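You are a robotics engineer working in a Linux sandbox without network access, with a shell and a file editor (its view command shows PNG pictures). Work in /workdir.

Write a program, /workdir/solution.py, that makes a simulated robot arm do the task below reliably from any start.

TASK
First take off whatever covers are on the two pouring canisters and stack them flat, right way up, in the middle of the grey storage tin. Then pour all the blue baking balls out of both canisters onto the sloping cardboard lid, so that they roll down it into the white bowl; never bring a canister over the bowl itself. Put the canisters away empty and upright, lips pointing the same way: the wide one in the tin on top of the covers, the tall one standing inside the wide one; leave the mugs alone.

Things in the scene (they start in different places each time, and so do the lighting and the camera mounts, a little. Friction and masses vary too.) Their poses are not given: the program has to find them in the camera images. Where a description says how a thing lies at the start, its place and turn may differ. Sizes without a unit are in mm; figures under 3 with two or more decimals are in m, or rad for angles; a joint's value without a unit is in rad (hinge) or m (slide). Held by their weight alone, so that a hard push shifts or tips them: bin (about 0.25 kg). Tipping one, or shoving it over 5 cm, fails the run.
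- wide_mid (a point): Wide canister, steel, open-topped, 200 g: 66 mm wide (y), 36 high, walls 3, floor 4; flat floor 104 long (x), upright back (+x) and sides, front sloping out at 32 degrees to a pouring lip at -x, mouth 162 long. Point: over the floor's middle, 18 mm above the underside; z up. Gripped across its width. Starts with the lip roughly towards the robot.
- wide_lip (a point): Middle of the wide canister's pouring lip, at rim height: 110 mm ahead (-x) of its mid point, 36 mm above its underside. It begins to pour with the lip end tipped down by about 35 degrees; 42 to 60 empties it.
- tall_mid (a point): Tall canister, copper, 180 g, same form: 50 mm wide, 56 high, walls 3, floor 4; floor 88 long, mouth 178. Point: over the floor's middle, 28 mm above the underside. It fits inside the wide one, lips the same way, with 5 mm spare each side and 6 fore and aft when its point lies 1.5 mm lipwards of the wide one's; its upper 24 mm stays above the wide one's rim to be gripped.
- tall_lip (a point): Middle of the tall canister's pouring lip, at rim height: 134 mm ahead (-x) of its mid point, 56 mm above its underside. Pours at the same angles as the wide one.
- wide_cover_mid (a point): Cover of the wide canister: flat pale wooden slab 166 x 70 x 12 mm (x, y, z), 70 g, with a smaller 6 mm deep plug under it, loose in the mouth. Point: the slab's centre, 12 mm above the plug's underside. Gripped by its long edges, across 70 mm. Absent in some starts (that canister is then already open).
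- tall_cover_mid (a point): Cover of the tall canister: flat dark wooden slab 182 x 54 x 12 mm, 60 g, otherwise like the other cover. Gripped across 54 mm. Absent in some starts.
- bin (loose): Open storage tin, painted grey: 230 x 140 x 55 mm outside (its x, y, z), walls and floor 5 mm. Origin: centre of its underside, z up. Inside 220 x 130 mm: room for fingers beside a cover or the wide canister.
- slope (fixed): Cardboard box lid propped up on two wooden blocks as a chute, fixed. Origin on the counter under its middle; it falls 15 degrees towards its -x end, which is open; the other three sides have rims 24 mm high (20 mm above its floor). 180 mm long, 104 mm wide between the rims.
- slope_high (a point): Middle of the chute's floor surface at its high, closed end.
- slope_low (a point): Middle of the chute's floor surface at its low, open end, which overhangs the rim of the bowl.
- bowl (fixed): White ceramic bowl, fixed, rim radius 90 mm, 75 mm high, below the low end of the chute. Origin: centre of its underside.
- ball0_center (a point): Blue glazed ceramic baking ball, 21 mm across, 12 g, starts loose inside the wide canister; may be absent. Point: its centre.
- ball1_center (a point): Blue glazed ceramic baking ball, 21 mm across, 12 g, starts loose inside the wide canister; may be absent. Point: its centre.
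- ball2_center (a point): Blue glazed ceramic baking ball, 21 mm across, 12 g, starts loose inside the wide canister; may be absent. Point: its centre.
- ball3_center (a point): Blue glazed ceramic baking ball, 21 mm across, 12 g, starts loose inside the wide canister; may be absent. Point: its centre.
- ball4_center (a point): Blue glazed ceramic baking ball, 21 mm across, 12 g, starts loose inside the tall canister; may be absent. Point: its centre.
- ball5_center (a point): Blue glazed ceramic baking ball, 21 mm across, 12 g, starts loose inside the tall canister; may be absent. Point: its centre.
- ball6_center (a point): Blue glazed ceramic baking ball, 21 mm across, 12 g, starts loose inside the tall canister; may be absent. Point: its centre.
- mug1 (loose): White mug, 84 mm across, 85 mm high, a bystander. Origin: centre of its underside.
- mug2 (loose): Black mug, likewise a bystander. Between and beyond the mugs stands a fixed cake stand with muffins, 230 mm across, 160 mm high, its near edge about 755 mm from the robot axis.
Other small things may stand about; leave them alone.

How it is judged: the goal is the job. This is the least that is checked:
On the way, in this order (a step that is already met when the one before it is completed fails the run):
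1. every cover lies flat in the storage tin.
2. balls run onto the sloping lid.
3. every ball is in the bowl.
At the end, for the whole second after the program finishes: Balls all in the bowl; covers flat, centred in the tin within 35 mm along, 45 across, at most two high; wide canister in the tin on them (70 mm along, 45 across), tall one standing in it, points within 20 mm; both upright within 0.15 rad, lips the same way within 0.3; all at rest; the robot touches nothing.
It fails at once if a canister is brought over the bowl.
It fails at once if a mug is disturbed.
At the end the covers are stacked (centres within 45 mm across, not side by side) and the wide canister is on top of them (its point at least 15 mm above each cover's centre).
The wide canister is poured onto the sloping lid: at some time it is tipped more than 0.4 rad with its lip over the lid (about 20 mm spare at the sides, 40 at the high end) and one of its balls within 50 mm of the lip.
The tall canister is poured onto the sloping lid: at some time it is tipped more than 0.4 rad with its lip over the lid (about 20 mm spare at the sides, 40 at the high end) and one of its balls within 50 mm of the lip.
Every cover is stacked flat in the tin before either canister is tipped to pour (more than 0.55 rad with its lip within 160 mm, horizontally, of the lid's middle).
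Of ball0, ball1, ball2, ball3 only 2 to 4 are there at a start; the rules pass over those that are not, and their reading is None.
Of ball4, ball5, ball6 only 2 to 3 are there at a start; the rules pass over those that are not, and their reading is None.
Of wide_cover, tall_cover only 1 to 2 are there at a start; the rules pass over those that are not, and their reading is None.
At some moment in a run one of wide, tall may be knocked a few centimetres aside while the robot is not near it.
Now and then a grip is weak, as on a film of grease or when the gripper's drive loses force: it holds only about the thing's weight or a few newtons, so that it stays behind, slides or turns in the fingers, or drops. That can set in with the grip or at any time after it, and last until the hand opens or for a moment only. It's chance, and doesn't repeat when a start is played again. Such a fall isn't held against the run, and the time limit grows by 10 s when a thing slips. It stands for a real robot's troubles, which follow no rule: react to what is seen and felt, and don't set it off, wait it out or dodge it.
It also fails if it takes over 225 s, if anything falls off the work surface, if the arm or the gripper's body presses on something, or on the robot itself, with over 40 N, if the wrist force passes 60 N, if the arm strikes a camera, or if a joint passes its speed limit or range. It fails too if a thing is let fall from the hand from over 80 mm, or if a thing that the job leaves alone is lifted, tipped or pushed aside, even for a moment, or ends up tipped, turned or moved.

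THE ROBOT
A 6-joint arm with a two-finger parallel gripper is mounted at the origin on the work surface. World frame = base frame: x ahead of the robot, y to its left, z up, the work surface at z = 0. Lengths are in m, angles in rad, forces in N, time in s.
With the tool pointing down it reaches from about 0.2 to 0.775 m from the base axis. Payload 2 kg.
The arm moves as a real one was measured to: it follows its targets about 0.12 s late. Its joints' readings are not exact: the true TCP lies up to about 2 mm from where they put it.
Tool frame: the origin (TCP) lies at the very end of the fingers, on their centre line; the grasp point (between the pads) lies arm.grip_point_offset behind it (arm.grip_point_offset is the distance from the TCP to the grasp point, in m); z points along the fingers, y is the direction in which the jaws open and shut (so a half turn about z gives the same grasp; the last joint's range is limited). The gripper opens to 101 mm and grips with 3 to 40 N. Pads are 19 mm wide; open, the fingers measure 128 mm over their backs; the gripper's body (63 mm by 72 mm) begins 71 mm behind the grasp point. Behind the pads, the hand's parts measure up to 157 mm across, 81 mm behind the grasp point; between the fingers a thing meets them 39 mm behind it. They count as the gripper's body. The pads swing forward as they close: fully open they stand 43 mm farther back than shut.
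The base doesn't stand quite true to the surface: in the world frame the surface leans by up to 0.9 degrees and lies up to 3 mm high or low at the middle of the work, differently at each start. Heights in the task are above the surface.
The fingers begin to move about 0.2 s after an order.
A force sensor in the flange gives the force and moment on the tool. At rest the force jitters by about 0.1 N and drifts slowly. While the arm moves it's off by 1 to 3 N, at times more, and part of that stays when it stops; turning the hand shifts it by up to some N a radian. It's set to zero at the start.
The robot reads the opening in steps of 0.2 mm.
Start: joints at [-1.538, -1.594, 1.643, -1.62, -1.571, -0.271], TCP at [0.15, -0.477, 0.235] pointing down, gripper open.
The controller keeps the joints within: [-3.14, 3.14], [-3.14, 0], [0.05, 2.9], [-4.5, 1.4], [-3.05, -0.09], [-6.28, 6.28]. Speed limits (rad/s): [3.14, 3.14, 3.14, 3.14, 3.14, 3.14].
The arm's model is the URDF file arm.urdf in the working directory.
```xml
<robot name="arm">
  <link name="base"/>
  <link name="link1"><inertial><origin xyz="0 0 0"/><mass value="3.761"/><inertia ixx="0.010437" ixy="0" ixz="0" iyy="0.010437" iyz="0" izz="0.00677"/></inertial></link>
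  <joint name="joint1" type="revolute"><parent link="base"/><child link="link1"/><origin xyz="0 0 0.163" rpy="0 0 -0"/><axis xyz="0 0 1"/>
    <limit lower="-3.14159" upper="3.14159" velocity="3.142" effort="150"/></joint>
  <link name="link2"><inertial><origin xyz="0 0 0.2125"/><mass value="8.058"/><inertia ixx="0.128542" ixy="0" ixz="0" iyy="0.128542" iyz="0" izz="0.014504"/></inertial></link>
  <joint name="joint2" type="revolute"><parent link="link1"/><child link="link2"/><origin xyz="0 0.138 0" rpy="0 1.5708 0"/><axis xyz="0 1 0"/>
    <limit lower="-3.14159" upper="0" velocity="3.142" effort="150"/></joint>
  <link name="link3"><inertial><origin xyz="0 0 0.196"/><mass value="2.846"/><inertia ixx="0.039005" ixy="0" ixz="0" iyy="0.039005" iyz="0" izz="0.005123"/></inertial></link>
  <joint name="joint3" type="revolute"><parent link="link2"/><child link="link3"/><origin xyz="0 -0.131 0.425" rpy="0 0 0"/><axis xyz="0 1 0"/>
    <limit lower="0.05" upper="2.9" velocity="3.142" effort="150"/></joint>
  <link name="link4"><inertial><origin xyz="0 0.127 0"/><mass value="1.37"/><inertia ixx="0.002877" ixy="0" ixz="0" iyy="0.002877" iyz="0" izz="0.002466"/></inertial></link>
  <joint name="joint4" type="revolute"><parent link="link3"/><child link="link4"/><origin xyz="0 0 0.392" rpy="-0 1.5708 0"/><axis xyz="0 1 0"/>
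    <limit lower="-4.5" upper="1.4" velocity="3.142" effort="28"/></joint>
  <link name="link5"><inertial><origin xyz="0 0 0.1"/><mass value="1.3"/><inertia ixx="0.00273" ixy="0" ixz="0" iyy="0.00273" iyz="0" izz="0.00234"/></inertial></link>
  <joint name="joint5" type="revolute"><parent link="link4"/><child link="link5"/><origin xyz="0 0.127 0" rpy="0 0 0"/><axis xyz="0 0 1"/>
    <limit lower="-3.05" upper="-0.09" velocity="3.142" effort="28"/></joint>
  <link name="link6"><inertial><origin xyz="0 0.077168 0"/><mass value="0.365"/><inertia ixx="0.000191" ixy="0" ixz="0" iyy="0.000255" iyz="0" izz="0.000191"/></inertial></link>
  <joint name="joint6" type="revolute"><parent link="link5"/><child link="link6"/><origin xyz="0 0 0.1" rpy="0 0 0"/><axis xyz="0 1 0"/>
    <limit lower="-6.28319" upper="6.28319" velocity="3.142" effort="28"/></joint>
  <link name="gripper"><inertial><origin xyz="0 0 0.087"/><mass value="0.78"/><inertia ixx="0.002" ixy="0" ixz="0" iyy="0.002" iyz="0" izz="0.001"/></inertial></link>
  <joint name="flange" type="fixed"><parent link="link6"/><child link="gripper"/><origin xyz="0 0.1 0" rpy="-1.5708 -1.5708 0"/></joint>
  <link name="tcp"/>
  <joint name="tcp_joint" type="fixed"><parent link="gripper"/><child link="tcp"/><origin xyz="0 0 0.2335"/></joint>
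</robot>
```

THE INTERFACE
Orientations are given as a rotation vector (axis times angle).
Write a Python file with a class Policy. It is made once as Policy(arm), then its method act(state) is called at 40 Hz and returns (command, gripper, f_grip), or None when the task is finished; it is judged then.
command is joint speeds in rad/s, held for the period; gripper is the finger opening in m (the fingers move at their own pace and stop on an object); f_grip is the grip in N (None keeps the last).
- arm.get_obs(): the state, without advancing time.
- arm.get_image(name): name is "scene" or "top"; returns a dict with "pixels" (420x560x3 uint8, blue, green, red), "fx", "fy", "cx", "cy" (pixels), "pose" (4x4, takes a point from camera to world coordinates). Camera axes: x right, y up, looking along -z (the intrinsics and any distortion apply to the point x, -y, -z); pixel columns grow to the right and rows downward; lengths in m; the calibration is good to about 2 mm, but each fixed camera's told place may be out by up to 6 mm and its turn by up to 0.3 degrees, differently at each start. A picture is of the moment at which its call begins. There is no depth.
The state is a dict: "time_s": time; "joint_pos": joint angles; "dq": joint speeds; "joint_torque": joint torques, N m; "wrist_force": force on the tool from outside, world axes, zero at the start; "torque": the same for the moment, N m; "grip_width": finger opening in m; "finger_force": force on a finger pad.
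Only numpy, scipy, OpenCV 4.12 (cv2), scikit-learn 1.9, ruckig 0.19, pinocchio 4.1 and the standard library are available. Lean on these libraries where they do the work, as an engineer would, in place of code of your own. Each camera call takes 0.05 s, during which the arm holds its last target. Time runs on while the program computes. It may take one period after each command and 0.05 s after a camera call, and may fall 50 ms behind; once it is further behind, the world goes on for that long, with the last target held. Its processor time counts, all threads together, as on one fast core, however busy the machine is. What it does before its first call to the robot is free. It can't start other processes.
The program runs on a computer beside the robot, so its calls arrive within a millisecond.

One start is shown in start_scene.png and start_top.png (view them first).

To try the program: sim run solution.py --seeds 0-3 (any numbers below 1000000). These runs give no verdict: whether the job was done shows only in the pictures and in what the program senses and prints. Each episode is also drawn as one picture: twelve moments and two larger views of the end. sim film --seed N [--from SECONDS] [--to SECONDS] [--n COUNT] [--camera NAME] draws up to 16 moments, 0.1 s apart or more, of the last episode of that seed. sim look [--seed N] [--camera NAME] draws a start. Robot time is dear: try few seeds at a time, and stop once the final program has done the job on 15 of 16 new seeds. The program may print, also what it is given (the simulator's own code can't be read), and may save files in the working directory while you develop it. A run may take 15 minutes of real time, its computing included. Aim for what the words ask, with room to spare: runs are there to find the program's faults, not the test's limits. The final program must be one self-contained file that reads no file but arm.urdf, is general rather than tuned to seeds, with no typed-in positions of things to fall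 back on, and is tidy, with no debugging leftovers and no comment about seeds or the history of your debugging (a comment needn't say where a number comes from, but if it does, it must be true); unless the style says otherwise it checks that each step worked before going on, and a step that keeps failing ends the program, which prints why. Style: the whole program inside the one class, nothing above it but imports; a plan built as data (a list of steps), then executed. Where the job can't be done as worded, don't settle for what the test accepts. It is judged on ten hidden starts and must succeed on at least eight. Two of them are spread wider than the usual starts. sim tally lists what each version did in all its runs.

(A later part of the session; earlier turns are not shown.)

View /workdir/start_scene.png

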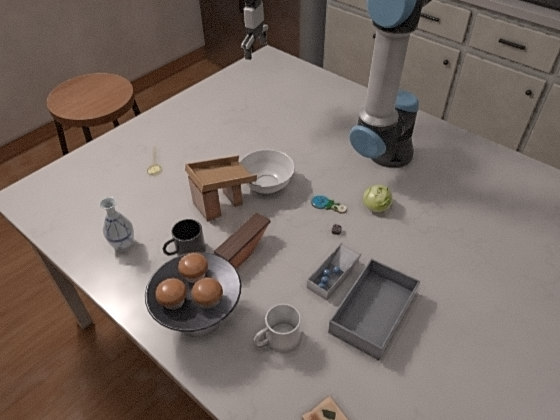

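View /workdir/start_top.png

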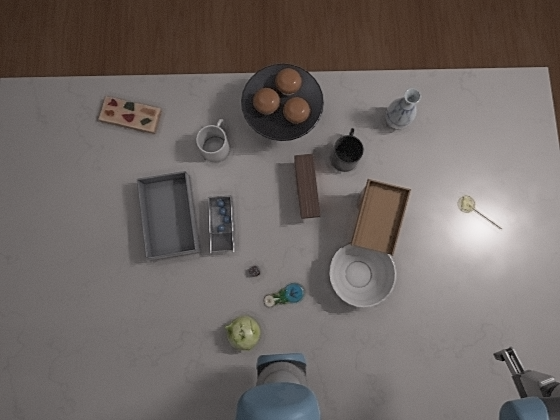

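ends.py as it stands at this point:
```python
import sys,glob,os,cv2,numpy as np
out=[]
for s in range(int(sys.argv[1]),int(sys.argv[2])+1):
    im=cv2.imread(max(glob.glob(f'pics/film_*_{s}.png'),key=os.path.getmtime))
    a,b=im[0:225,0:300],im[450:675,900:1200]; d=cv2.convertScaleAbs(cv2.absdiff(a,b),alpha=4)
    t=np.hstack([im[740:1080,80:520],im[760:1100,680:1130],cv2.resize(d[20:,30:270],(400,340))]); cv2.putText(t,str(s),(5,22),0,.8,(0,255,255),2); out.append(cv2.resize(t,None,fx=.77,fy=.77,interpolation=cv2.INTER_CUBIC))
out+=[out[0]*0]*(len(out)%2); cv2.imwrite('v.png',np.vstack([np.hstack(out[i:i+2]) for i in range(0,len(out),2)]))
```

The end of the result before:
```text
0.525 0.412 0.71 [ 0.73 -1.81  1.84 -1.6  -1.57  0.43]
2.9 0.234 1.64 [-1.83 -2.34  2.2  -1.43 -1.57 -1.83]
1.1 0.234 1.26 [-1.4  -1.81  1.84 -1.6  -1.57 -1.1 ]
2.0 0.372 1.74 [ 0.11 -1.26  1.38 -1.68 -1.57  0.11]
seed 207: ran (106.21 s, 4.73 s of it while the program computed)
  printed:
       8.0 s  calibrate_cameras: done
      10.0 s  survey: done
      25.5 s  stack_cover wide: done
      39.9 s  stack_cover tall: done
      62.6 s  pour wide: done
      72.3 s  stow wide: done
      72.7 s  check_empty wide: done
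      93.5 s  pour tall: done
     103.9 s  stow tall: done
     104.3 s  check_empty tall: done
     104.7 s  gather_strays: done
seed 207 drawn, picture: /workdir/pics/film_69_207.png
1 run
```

```bash
cd /workdir; rm pics/part_*; sim film --seed 207 --from 54.6 --to 56.85 --n 16 --camera scene;  sim film --seed 207 --from 85.6 --to 87.85 --n 16 --camera scene; python3 - <<'E'
import cv2,glob,numpy as np
out=[]
for f in sorted(glob.glob('pics/part_*_207.png')):
    im=cv2.imread(f); h,w=im.shape[0]//4,im.shape[1]//4
    out+=[cv2.resize(im[i*h+55:i*h+115,j*w+82:j*w+142],(240,240),interpolation=cv2.INTER_CUBIC) for i in range(4) for j in range(4)]
cv2.imwrite('v.png',np.vstack([np.hstack(out[i:i+8]) for i in range(0,32,8)]))
E
```

View /workdir/v.png

```text
picture: /workdir/pics/part_0_207.png
picture: /workdir/pics/part_1_207.png
```

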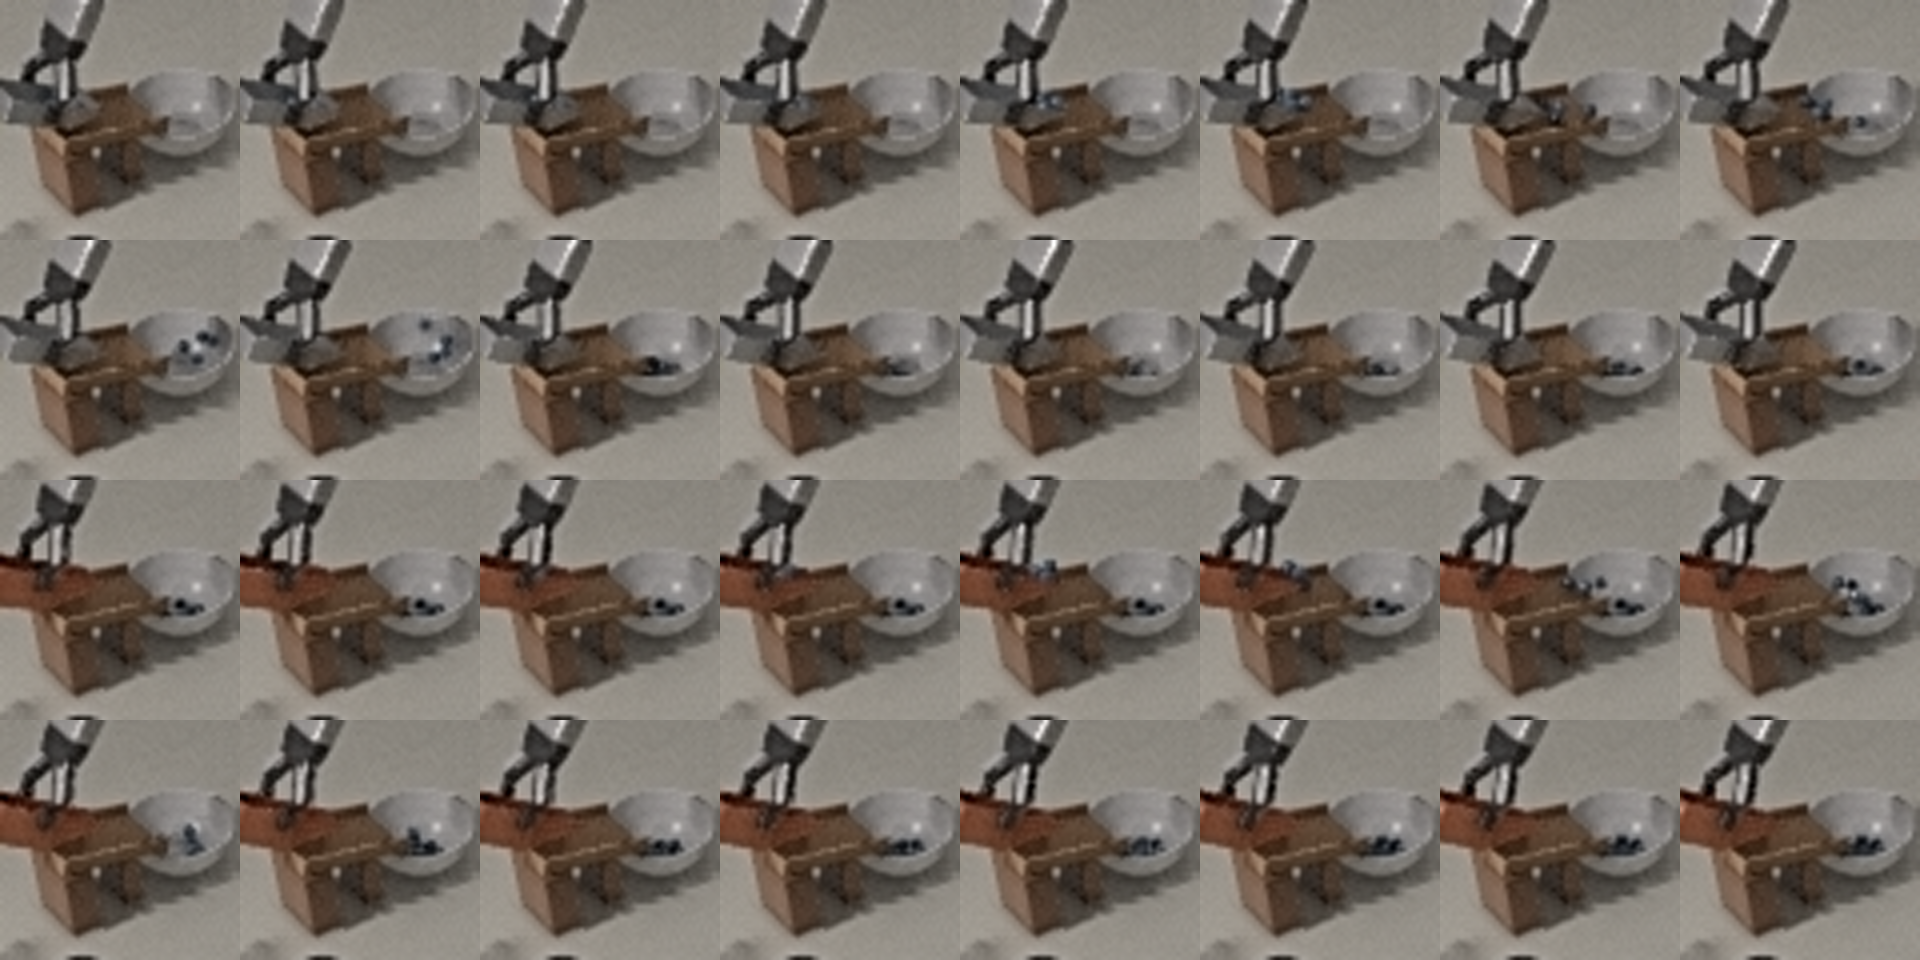

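```bash
cd /workdir; awk 'length>120{print FNR}' solution.py; md5sum solution.py; for r in 300-303 304-307; do sim run solution.py --seeds $r > f$r.txt; grep -vE "printed|drawn" f$r.txt | awk '!/: done/||/gather|empty tall/' | sed 's/(forces.*limit)//'; done; python3 ends.py 300 307
```

View /workdir/v.png

```text
e45cc94b83a3fdb2a5a3198974bccf71  solution.py
seed 300: ran (96.69 s, 3.49 s of it while the program computed)
  peaks : {'wrist_N': 9.91, 'joint_speed': 0.53}
      94.8 s  check_empty tall: done
      95.2 s  gather_strays: done
seed 301: ran (90.18 s, 3.43 s of it while the program computed)
  peaks : {'wrist_N': 13.53, 'joint_speed': 0.55}
      88.3 s  check_empty tall: done
      88.7 s  gather_strays: done
seed 302: ran (114.37 s, 5.94 s of it while the program computed)
  peaks : {'wrist_N': 19.52, 'joint_speed': 0.53}
      31.7 s  stack_cover tall: tall_cover slipped out of the hand
     112.5 s  check_empty tall: done
     112.9 s  gather_strays: done
seed 303: ran (108.98 s, 5.76 s of it while the program computed)
  peaks : {'wrist_N': 9.17, 'joint_speed': 0.54}
     107.1 s  check_empty tall: done
     107.5 s  gather_strays: done
4 run
seed 304: ran (95.28 s, 3.01 s of it while the program computed)
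  peaks : {'wrist_N': 11.49, 'joint_speed': 0.47}
      93.4 s  check_empty tall: done
      93.8 s  gather_strays: done
seed 305: ran (108.75 s, 6.08 s of it while the program computed)
  peaks : {'wrist_N': 14.2, 'joint_speed': 0.52}
      43.2 s  pour wide: the grip on wide has gone weak
     106.8 s  check_empty tall: done
     107.2 s  gather_strays: done
seed 306: ran (105.01 s, 4.66 s of it while the program computed)
  peaks : {'wrist_N': 16.04, 'joint_speed': 0.56}
     103.1 s  check_empty tall: done
     103.5 s  gather_strays: done
seed 307: ran (102.72 s, 4.6 s of it while the program computed)
  peaks : {'wrist_N': 13.43, 'joint_speed': 0.49}
     100.8 s  check_empty tall: done
     101.2 s  gather_strays: done
4 run
```

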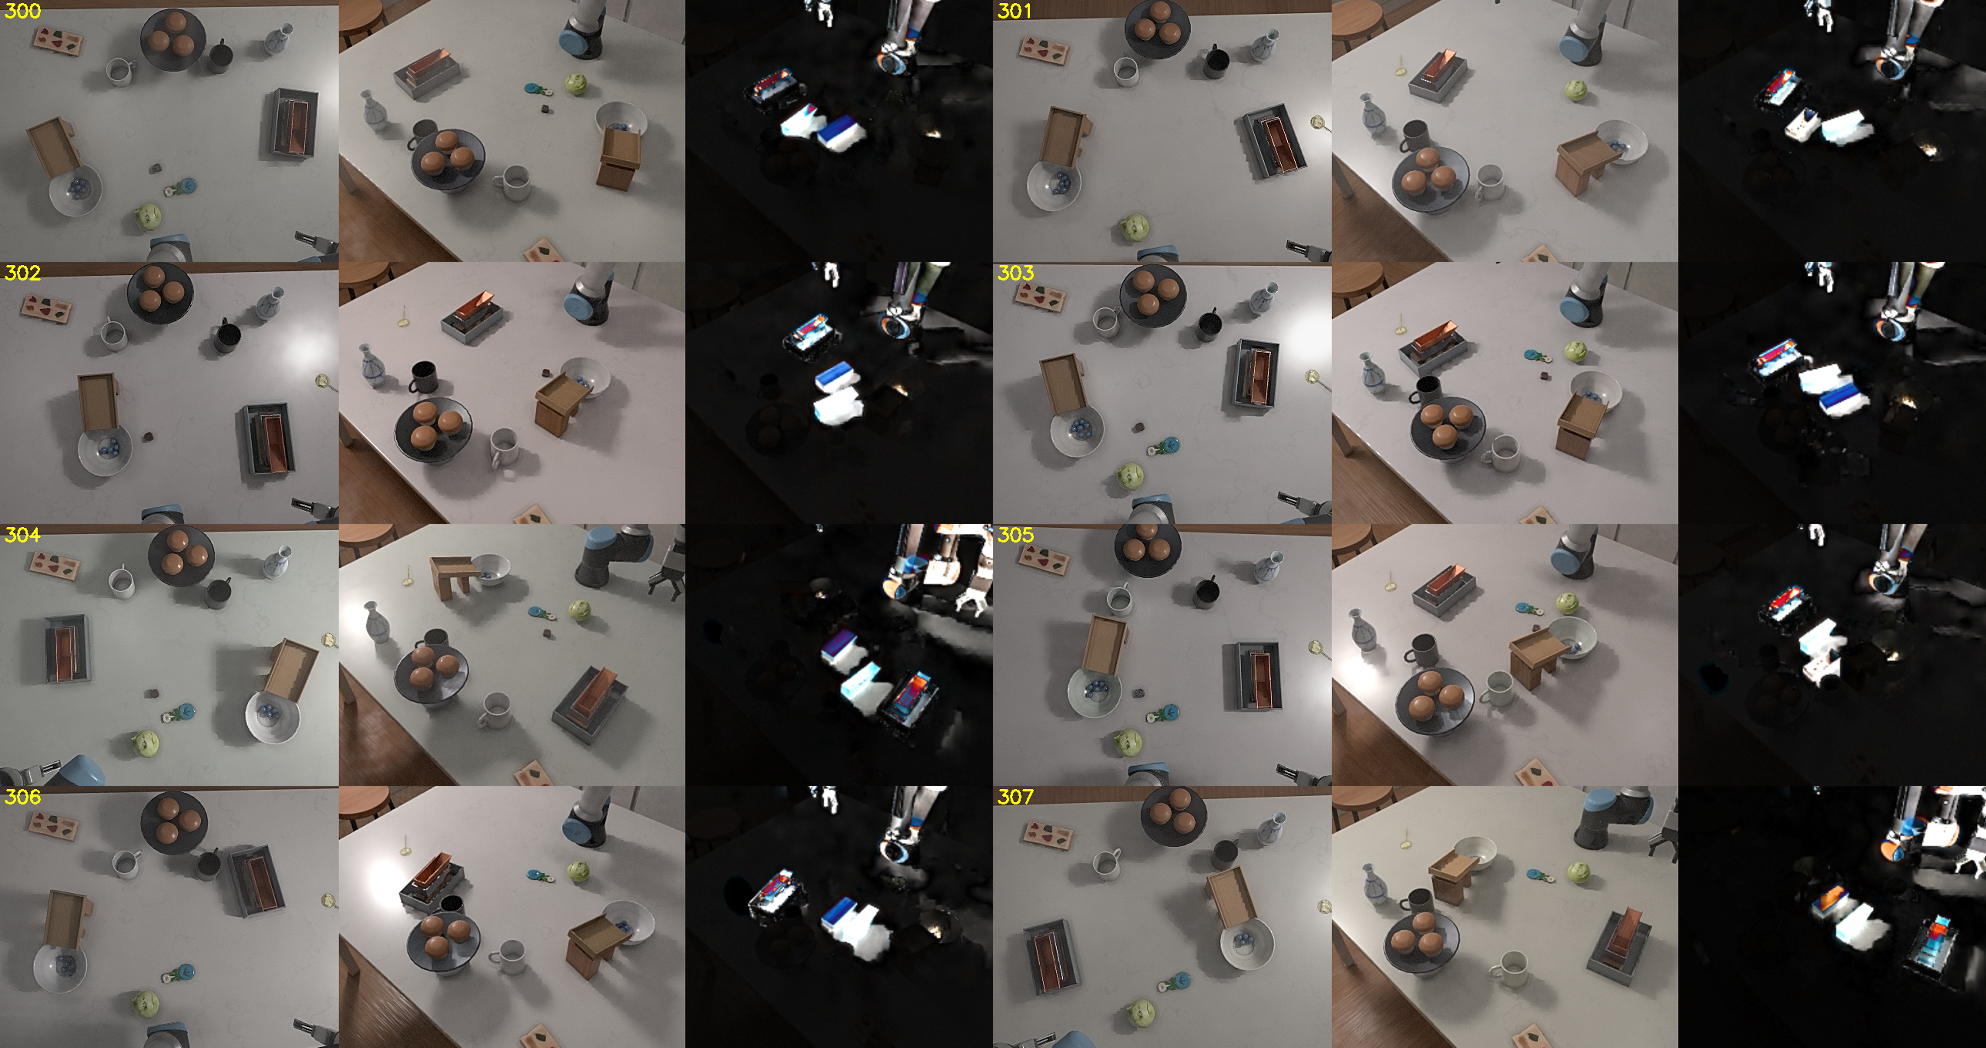

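```bash
cd /workdir; for r in 308-311 312-315; do sim run solution.py --seeds $r > f$r.txt; grep -vE "printed|drawn" f$r.txt | awk '!/: done/||/gather|empty tall/' | sed 's/(forces.*limit)//'; done; python3 ends.py 308 315
```

View /workdir/v.png

```text
seed 308: ran (110.62 s, 5.75 s of it while the program computed)
  peaks : {'wrist_N': 11.92, 'joint_speed': 0.55}
     108.7 s  check_empty tall: done
     109.1 s  gather_strays: done
seed 309: ran (105.22 s, 5.37 s of it while the program computed)
  peaks : {'wrist_N': 11.22, 'joint_speed': 0.49}
     103.3 s  check_empty tall: done
     103.7 s  gather_strays: done
seed 310: ran (103.69 s, 4.89 s of it while the program computed)
  peaks : {'wrist_N': 13.96, 'joint_speed': 0.52}
     101.8 s  check_empty tall: done
     102.2 s  gather_strays: done
seed 311: ran (106.04 s, 4.84 s of it while the program computed)
  peaks : {'wrist_N': 10.56, 'joint_speed': 0.46}
     104.1 s  check_empty tall: done
     104.5 s  gather_strays: done
4 run
seed 312: ran (104.49 s, 5.57 s of it while the program computed)
  peaks : {'wrist_N': 14.31, 'joint_speed': 0.46}
     102.6 s  check_empty tall: done
     103.0 s  gather_strays: done
seed 313: ran (105.22 s, 6.35 s of it while the program computed)
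  peaks : {'wrist_N': 11.78, 'joint_speed': 0.47}
     103.3 s  check_empty tall: done
     103.7 s  gather_strays: done
seed 314: ran (92.6 s, 4.1 s of it while the program computed)
  peaks : {'wrist_N': 13.11, 'joint_speed': 0.55}
      90.7 s  check_empty tall: done
      91.1 s  gather_strays: done
seed 315: ran (108.27 s, 6.58 s of it while the program computed)
  peaks : {'wrist_N': 11.88, 'joint_speed': 0.47}
     106.4 s  check_empty tall: done
     106.8 s  gather_strays: done
4 run
```

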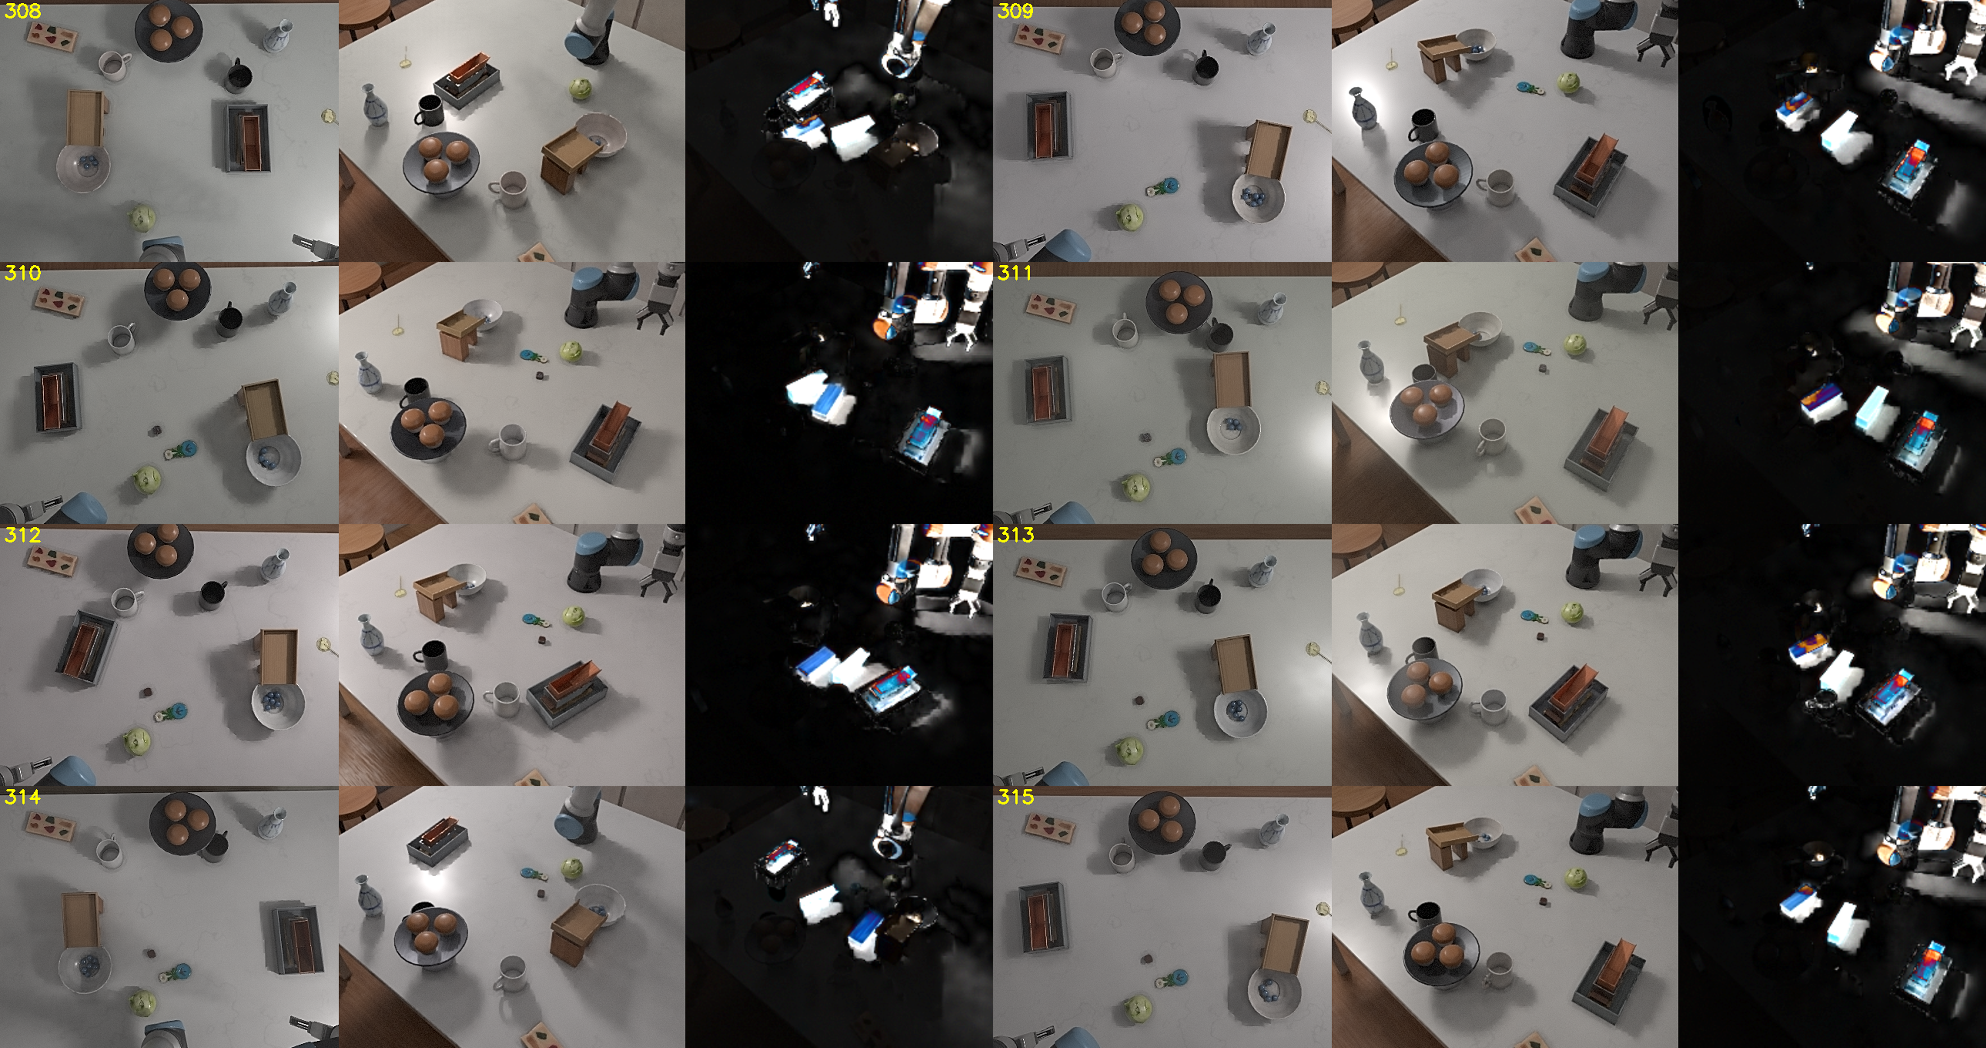

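```bash
cd /workdir; sed -n '/seed 313:/,/gather/p' f312-315.txt; rm pics/part_*; sim film --seed 313 --from 0 --to 105 --n 16 --camera scene; cat > mg.py <<'E'
import cv2,glob,numpy as np
im=cv2.imread(sorted(glob.glob('pics/part_*_313.png'))[-1]); h,w=225,300
F=[im[i*h:(i+1)*h,j*w:(j+1)*w] for i in range(4) for j in range(4)]
g=lambda a:np.float32(cv2.cvtColor(a[146:175,126:158],cv2.COLOR_BGR2GRAY))
print([cv2.findTransformECC(g(F[0]),g(a),np.eye(2,3,dtype=np.float32),cv2.MOTION_TRANSLATION)[1][:,2].round(2).tolist() for a in F].__repr__()[:0],np.round([cv2.findTransformECC(g(F[0]),g(a),np.eye(2,3,dtype=np.float32),cv2.MOTION_TRANSLATION)[1][:,2] for a in F],2).T)
o=[cv2.resize(a[100:180,115:175],None,fx=4,fy=4,interpolation=cv2.INTER_CUBIC) for a in F]; o+=[cv2.convertScaleAbs(cv2.absdiff(a,o[0]),alpha=6) for a in o]
cv2.imwrite('v.png',np.vstack([np.hstack(o[i:i+8]) for i in range(0,32,8)]))
E
python3 mg.py
```

View /workdir/v.png

```text
seed 313: ran (105.22 s, 6.35 s of it while the program computed)
  peaks (forces smoothed over 0.04 s; joint_speed as a share of its limit): {'wrist_N': 11.78, 'joint_speed': 0.47}
  printed:
       8.0 s  calibrate_cameras: done
      10.0 s  survey: done
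      25.9 s  stack_cover wide: done
      40.0 s  stack_cover tall: done
      62.2 s  pour wide: done
      71.0 s  stow wide: done
      71.3 s  check_empty wide: done
      93.6 s  pour tall: done
     102.9 s  stow tall: done
     103.3 s  check_empty tall: done
     103.7 s  gather_strays: done
picture: /workdir/pics/part_0_313.png
 [[-0.    0.03  0.01  0.07  0.03  0.04 -0.   -0.47 -0.46 -0.46 -0.47 -0.45
  -0.21 -0.22 -0.15 -0.15]
 [-0.    0.05  0.02  0.03  0.   -0.03 -0.04  1.08  1.1   1.09  0.84  1.18
   0.4   0.37  0.4   0.38]]
```

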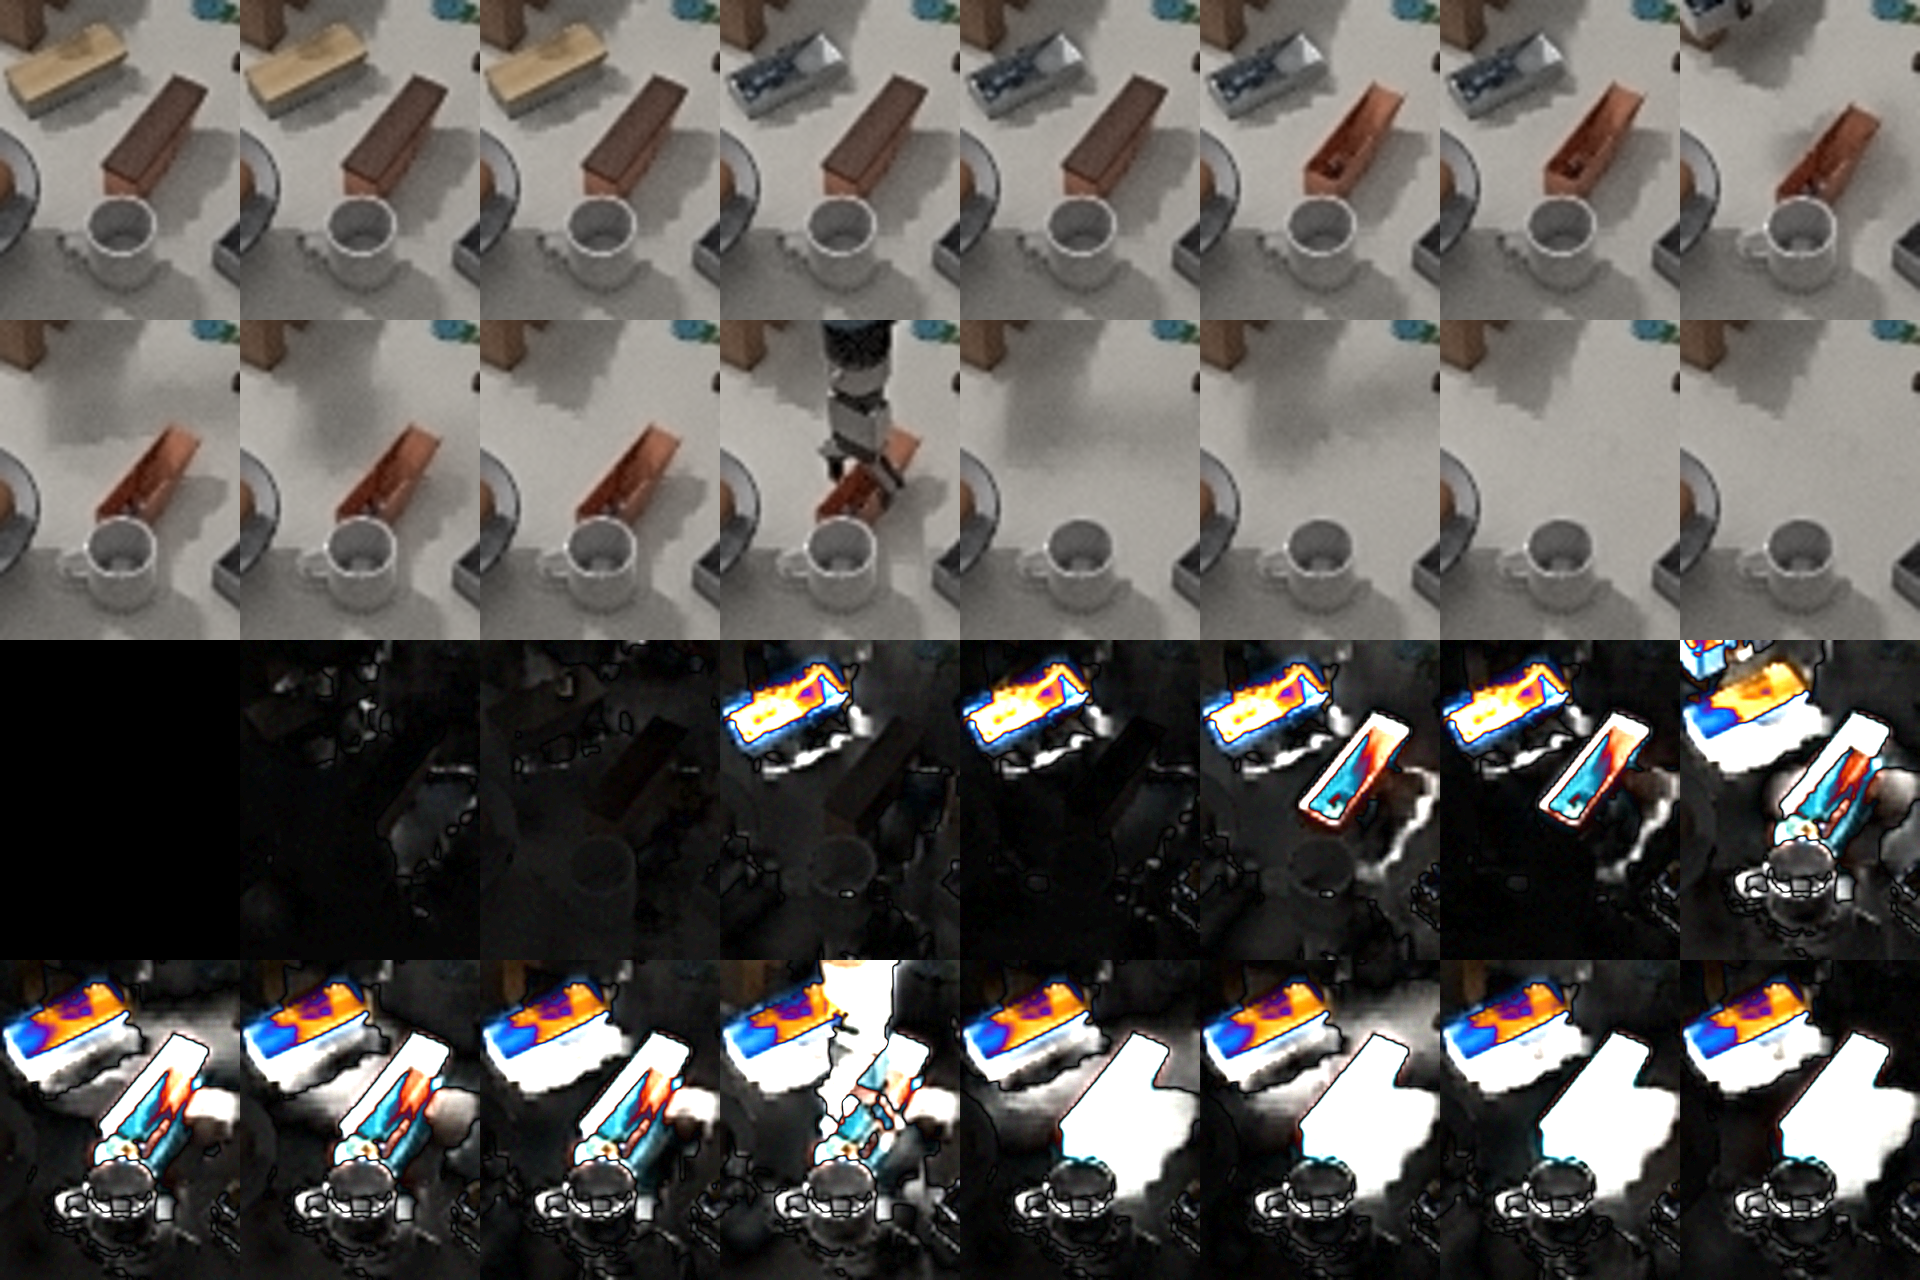

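```bash
cd /workdir; sim film --seed 313 --from 42 --to 49.5 --n 16 --camera scene; md5sum solution.py; sim tally | tail -n 8; grep -niE "seed|debug|pickle|open\(|print" solution.py; wc -l solution.py
```

View /workdir/pics/part_1_313.png

```text
picture: /workdir/pics/part_1_313.png
e45cc94b83a3fdb2a5a3198974bccf71  solution.py
version 13, dev.py: 3 runs, on seeds 7-9; peak wrist force 17 N, highest fall 138 mm, largest shift of a thing to be left alone 0 mm
version 14, dev.py: 1 runs, on seeds 18; peak wrist force 12 N, highest fall 126 mm, largest shift of a thing to be left alone 0 mm
version 15, dev.py: 4 runs, on seeds 100-103; peak wrist force 18 N, highest fall 98 mm, largest shift of a thing to be left alone 0 mm
version 16, dev.py: 1 runs, on seeds 102; peak wrist force 14 N, highest fall 90 mm, largest shift of a thing to be left alone 0 mm
version 17, dev.py: 1 runs, on seeds 102; peak wrist force 17 N, highest fall 104 mm, largest shift of a thing to be left alone 0 mm
version 18, dev.py: 1 runs, on seeds 102; peak wrist force 14 N, highest fall 101 mm, largest shift of a thing to be left alone 0 mm
version 19, solution.py: 8 runs, on seeds 200-207; peak wrist force 47 N, highest fall 150 mm, largest shift of a thing to be left alone 1 mm
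version 20, solution.py as it stands: 17 runs, on seeds 207,300-315; peak wrist force 20 N, highest fall 130 mm, largest shift of a thing to be left alone 3 mm
143:        print(f"{self.state['time_s']:6.1f} s  {text}")
1053 solution.py
```

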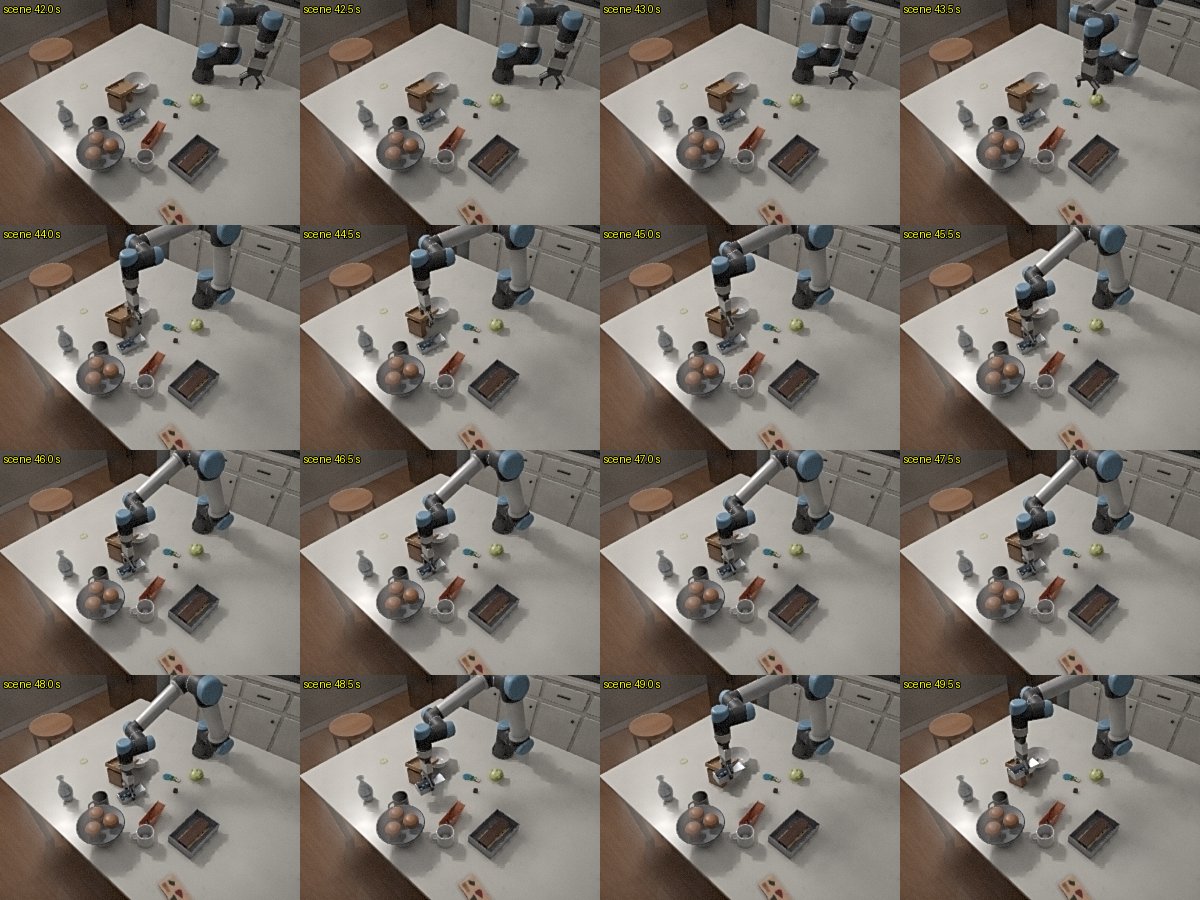

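```bash
cd /workdir; sim tally; rm pics/part_*; sim film --seed 302 --from 30.9 --to 32.4 --n 16 --camera scene; python3 - <<'E'
import cv2,numpy as np
im=cv2.imread('pics/part_0_302.png'); h,w=225,300
o=[cv2.resize(im[i*h+85:i*h+175,j*w+125:j*w+185],None,fx=4,fy=4,interpolation=cv2.INTER_CUBIC) for i in range(4) for j in range(4)]
cv2.imwrite('v.png',np.vstack([np.hstack(o[:8]),np.hstack(o[8:])]))
E
```

View /workdir/v.png

```text
versions 1-8: 40 runs
version 9, dev.py: 4 runs, on seeds 4-7; peak wrist force 60 N, highest fall 967 mm, largest shift of a thing to be left alone 15 mm
version 10, dev.py: 1 runs, on seeds 23; peak wrist force 1 N, highest fall 0 mm, largest shift of a thing to be left alone 0 mm
version 11, dev.py: 1 runs, on seeds 23; peak wrist force 13 N, highest fall 139 mm, largest shift of a thing to be left alone 0 mm
version 12, dev.py: 3 runs, on seeds 7-9; peak wrist force 15 N, highest fall 760 mm, largest shift of a thing to be left alone 0 mm
version 13, dev.py: 3 runs, on seeds 7-9; peak wrist force 17 N, highest fall 138 mm, largest shift of a thing to be left alone 0 mm
version 14, dev.py: 1 runs, on seeds 18; peak wrist force 12 N, highest fall 126 mm, largest shift of a thing to be left alone 0 mm
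version 15, dev.py: 4 runs, on seeds 100-103; peak wrist force 18 N, highest fall 98 mm, largest shift of a thing to be left alone 0 mm
version 16, dev.py: 1 runs, on seeds 102; peak wrist force 14 N, highest fall 90 mm, largest shift of a thing to be left alone 0 mm
version 17, dev.py: 1 runs, on seeds 102; peak wrist force 17 N, highest fall 104 mm, largest shift of a thing to be left alone 0 mm
version 18, dev.py: 1 runs, on seeds 102; peak wrist force 14 N, highest fall 101 mm, largest shift of a thing to be left alone 0 mm
version 19, solution.py: 8 runs, on seeds 200-207; peak wrist force 47 N, highest fall 150 mm, largest shift of a thing to be left alone 1 mm
version 20, solution.py as it stands: 17 runs, on seeds 207,300-315; peak wrist force 20 N, highest fall 130 mm, largest shift of a thing to be left alone 3 mm
picture: /workdir/pics/part_0_302.png
```

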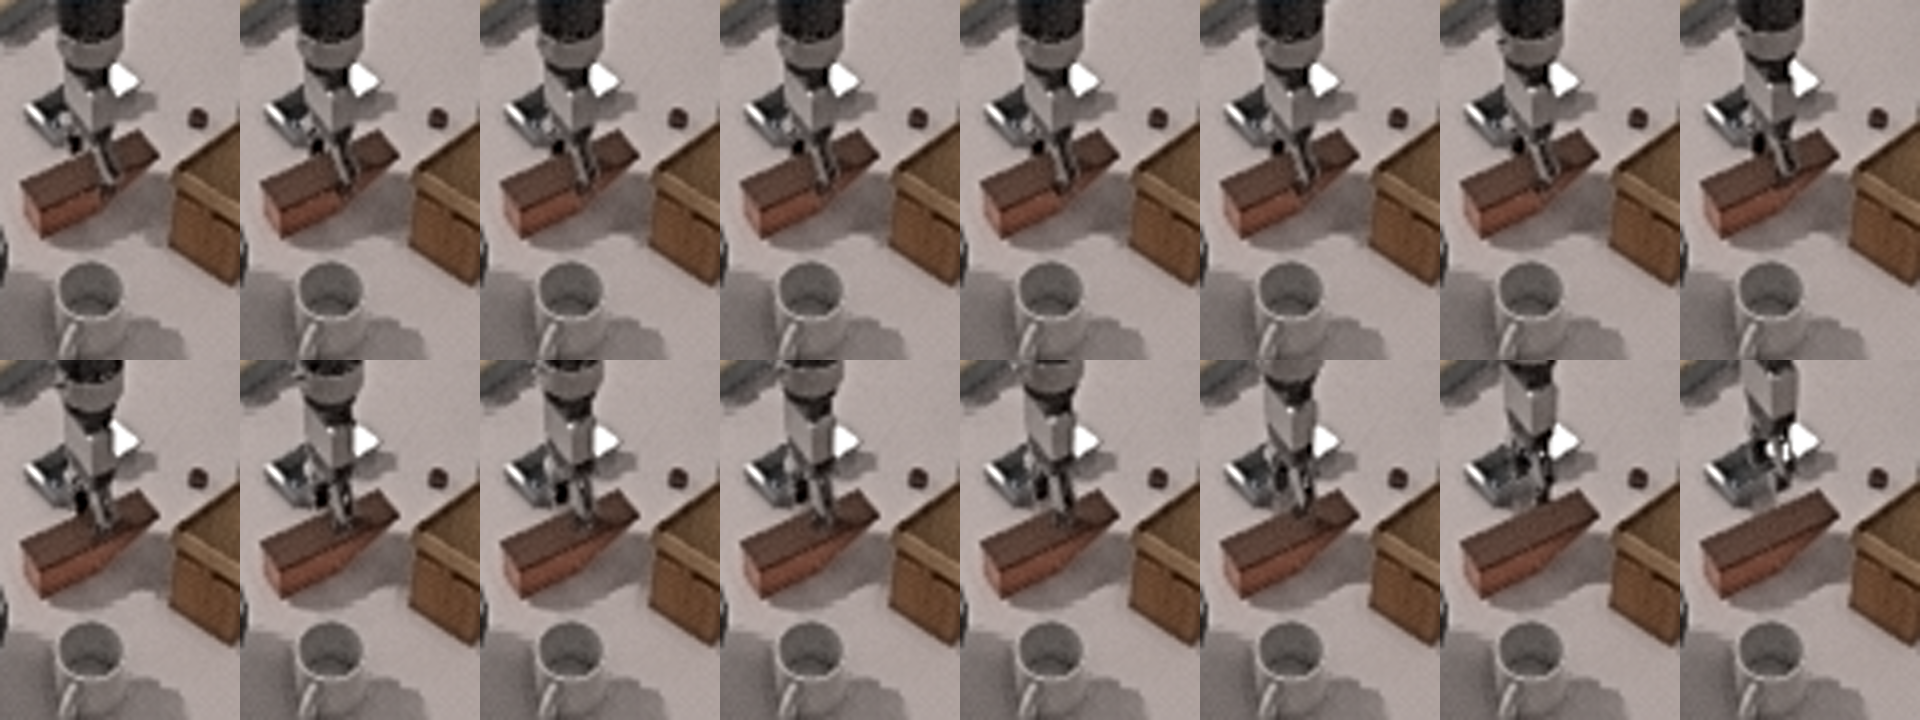

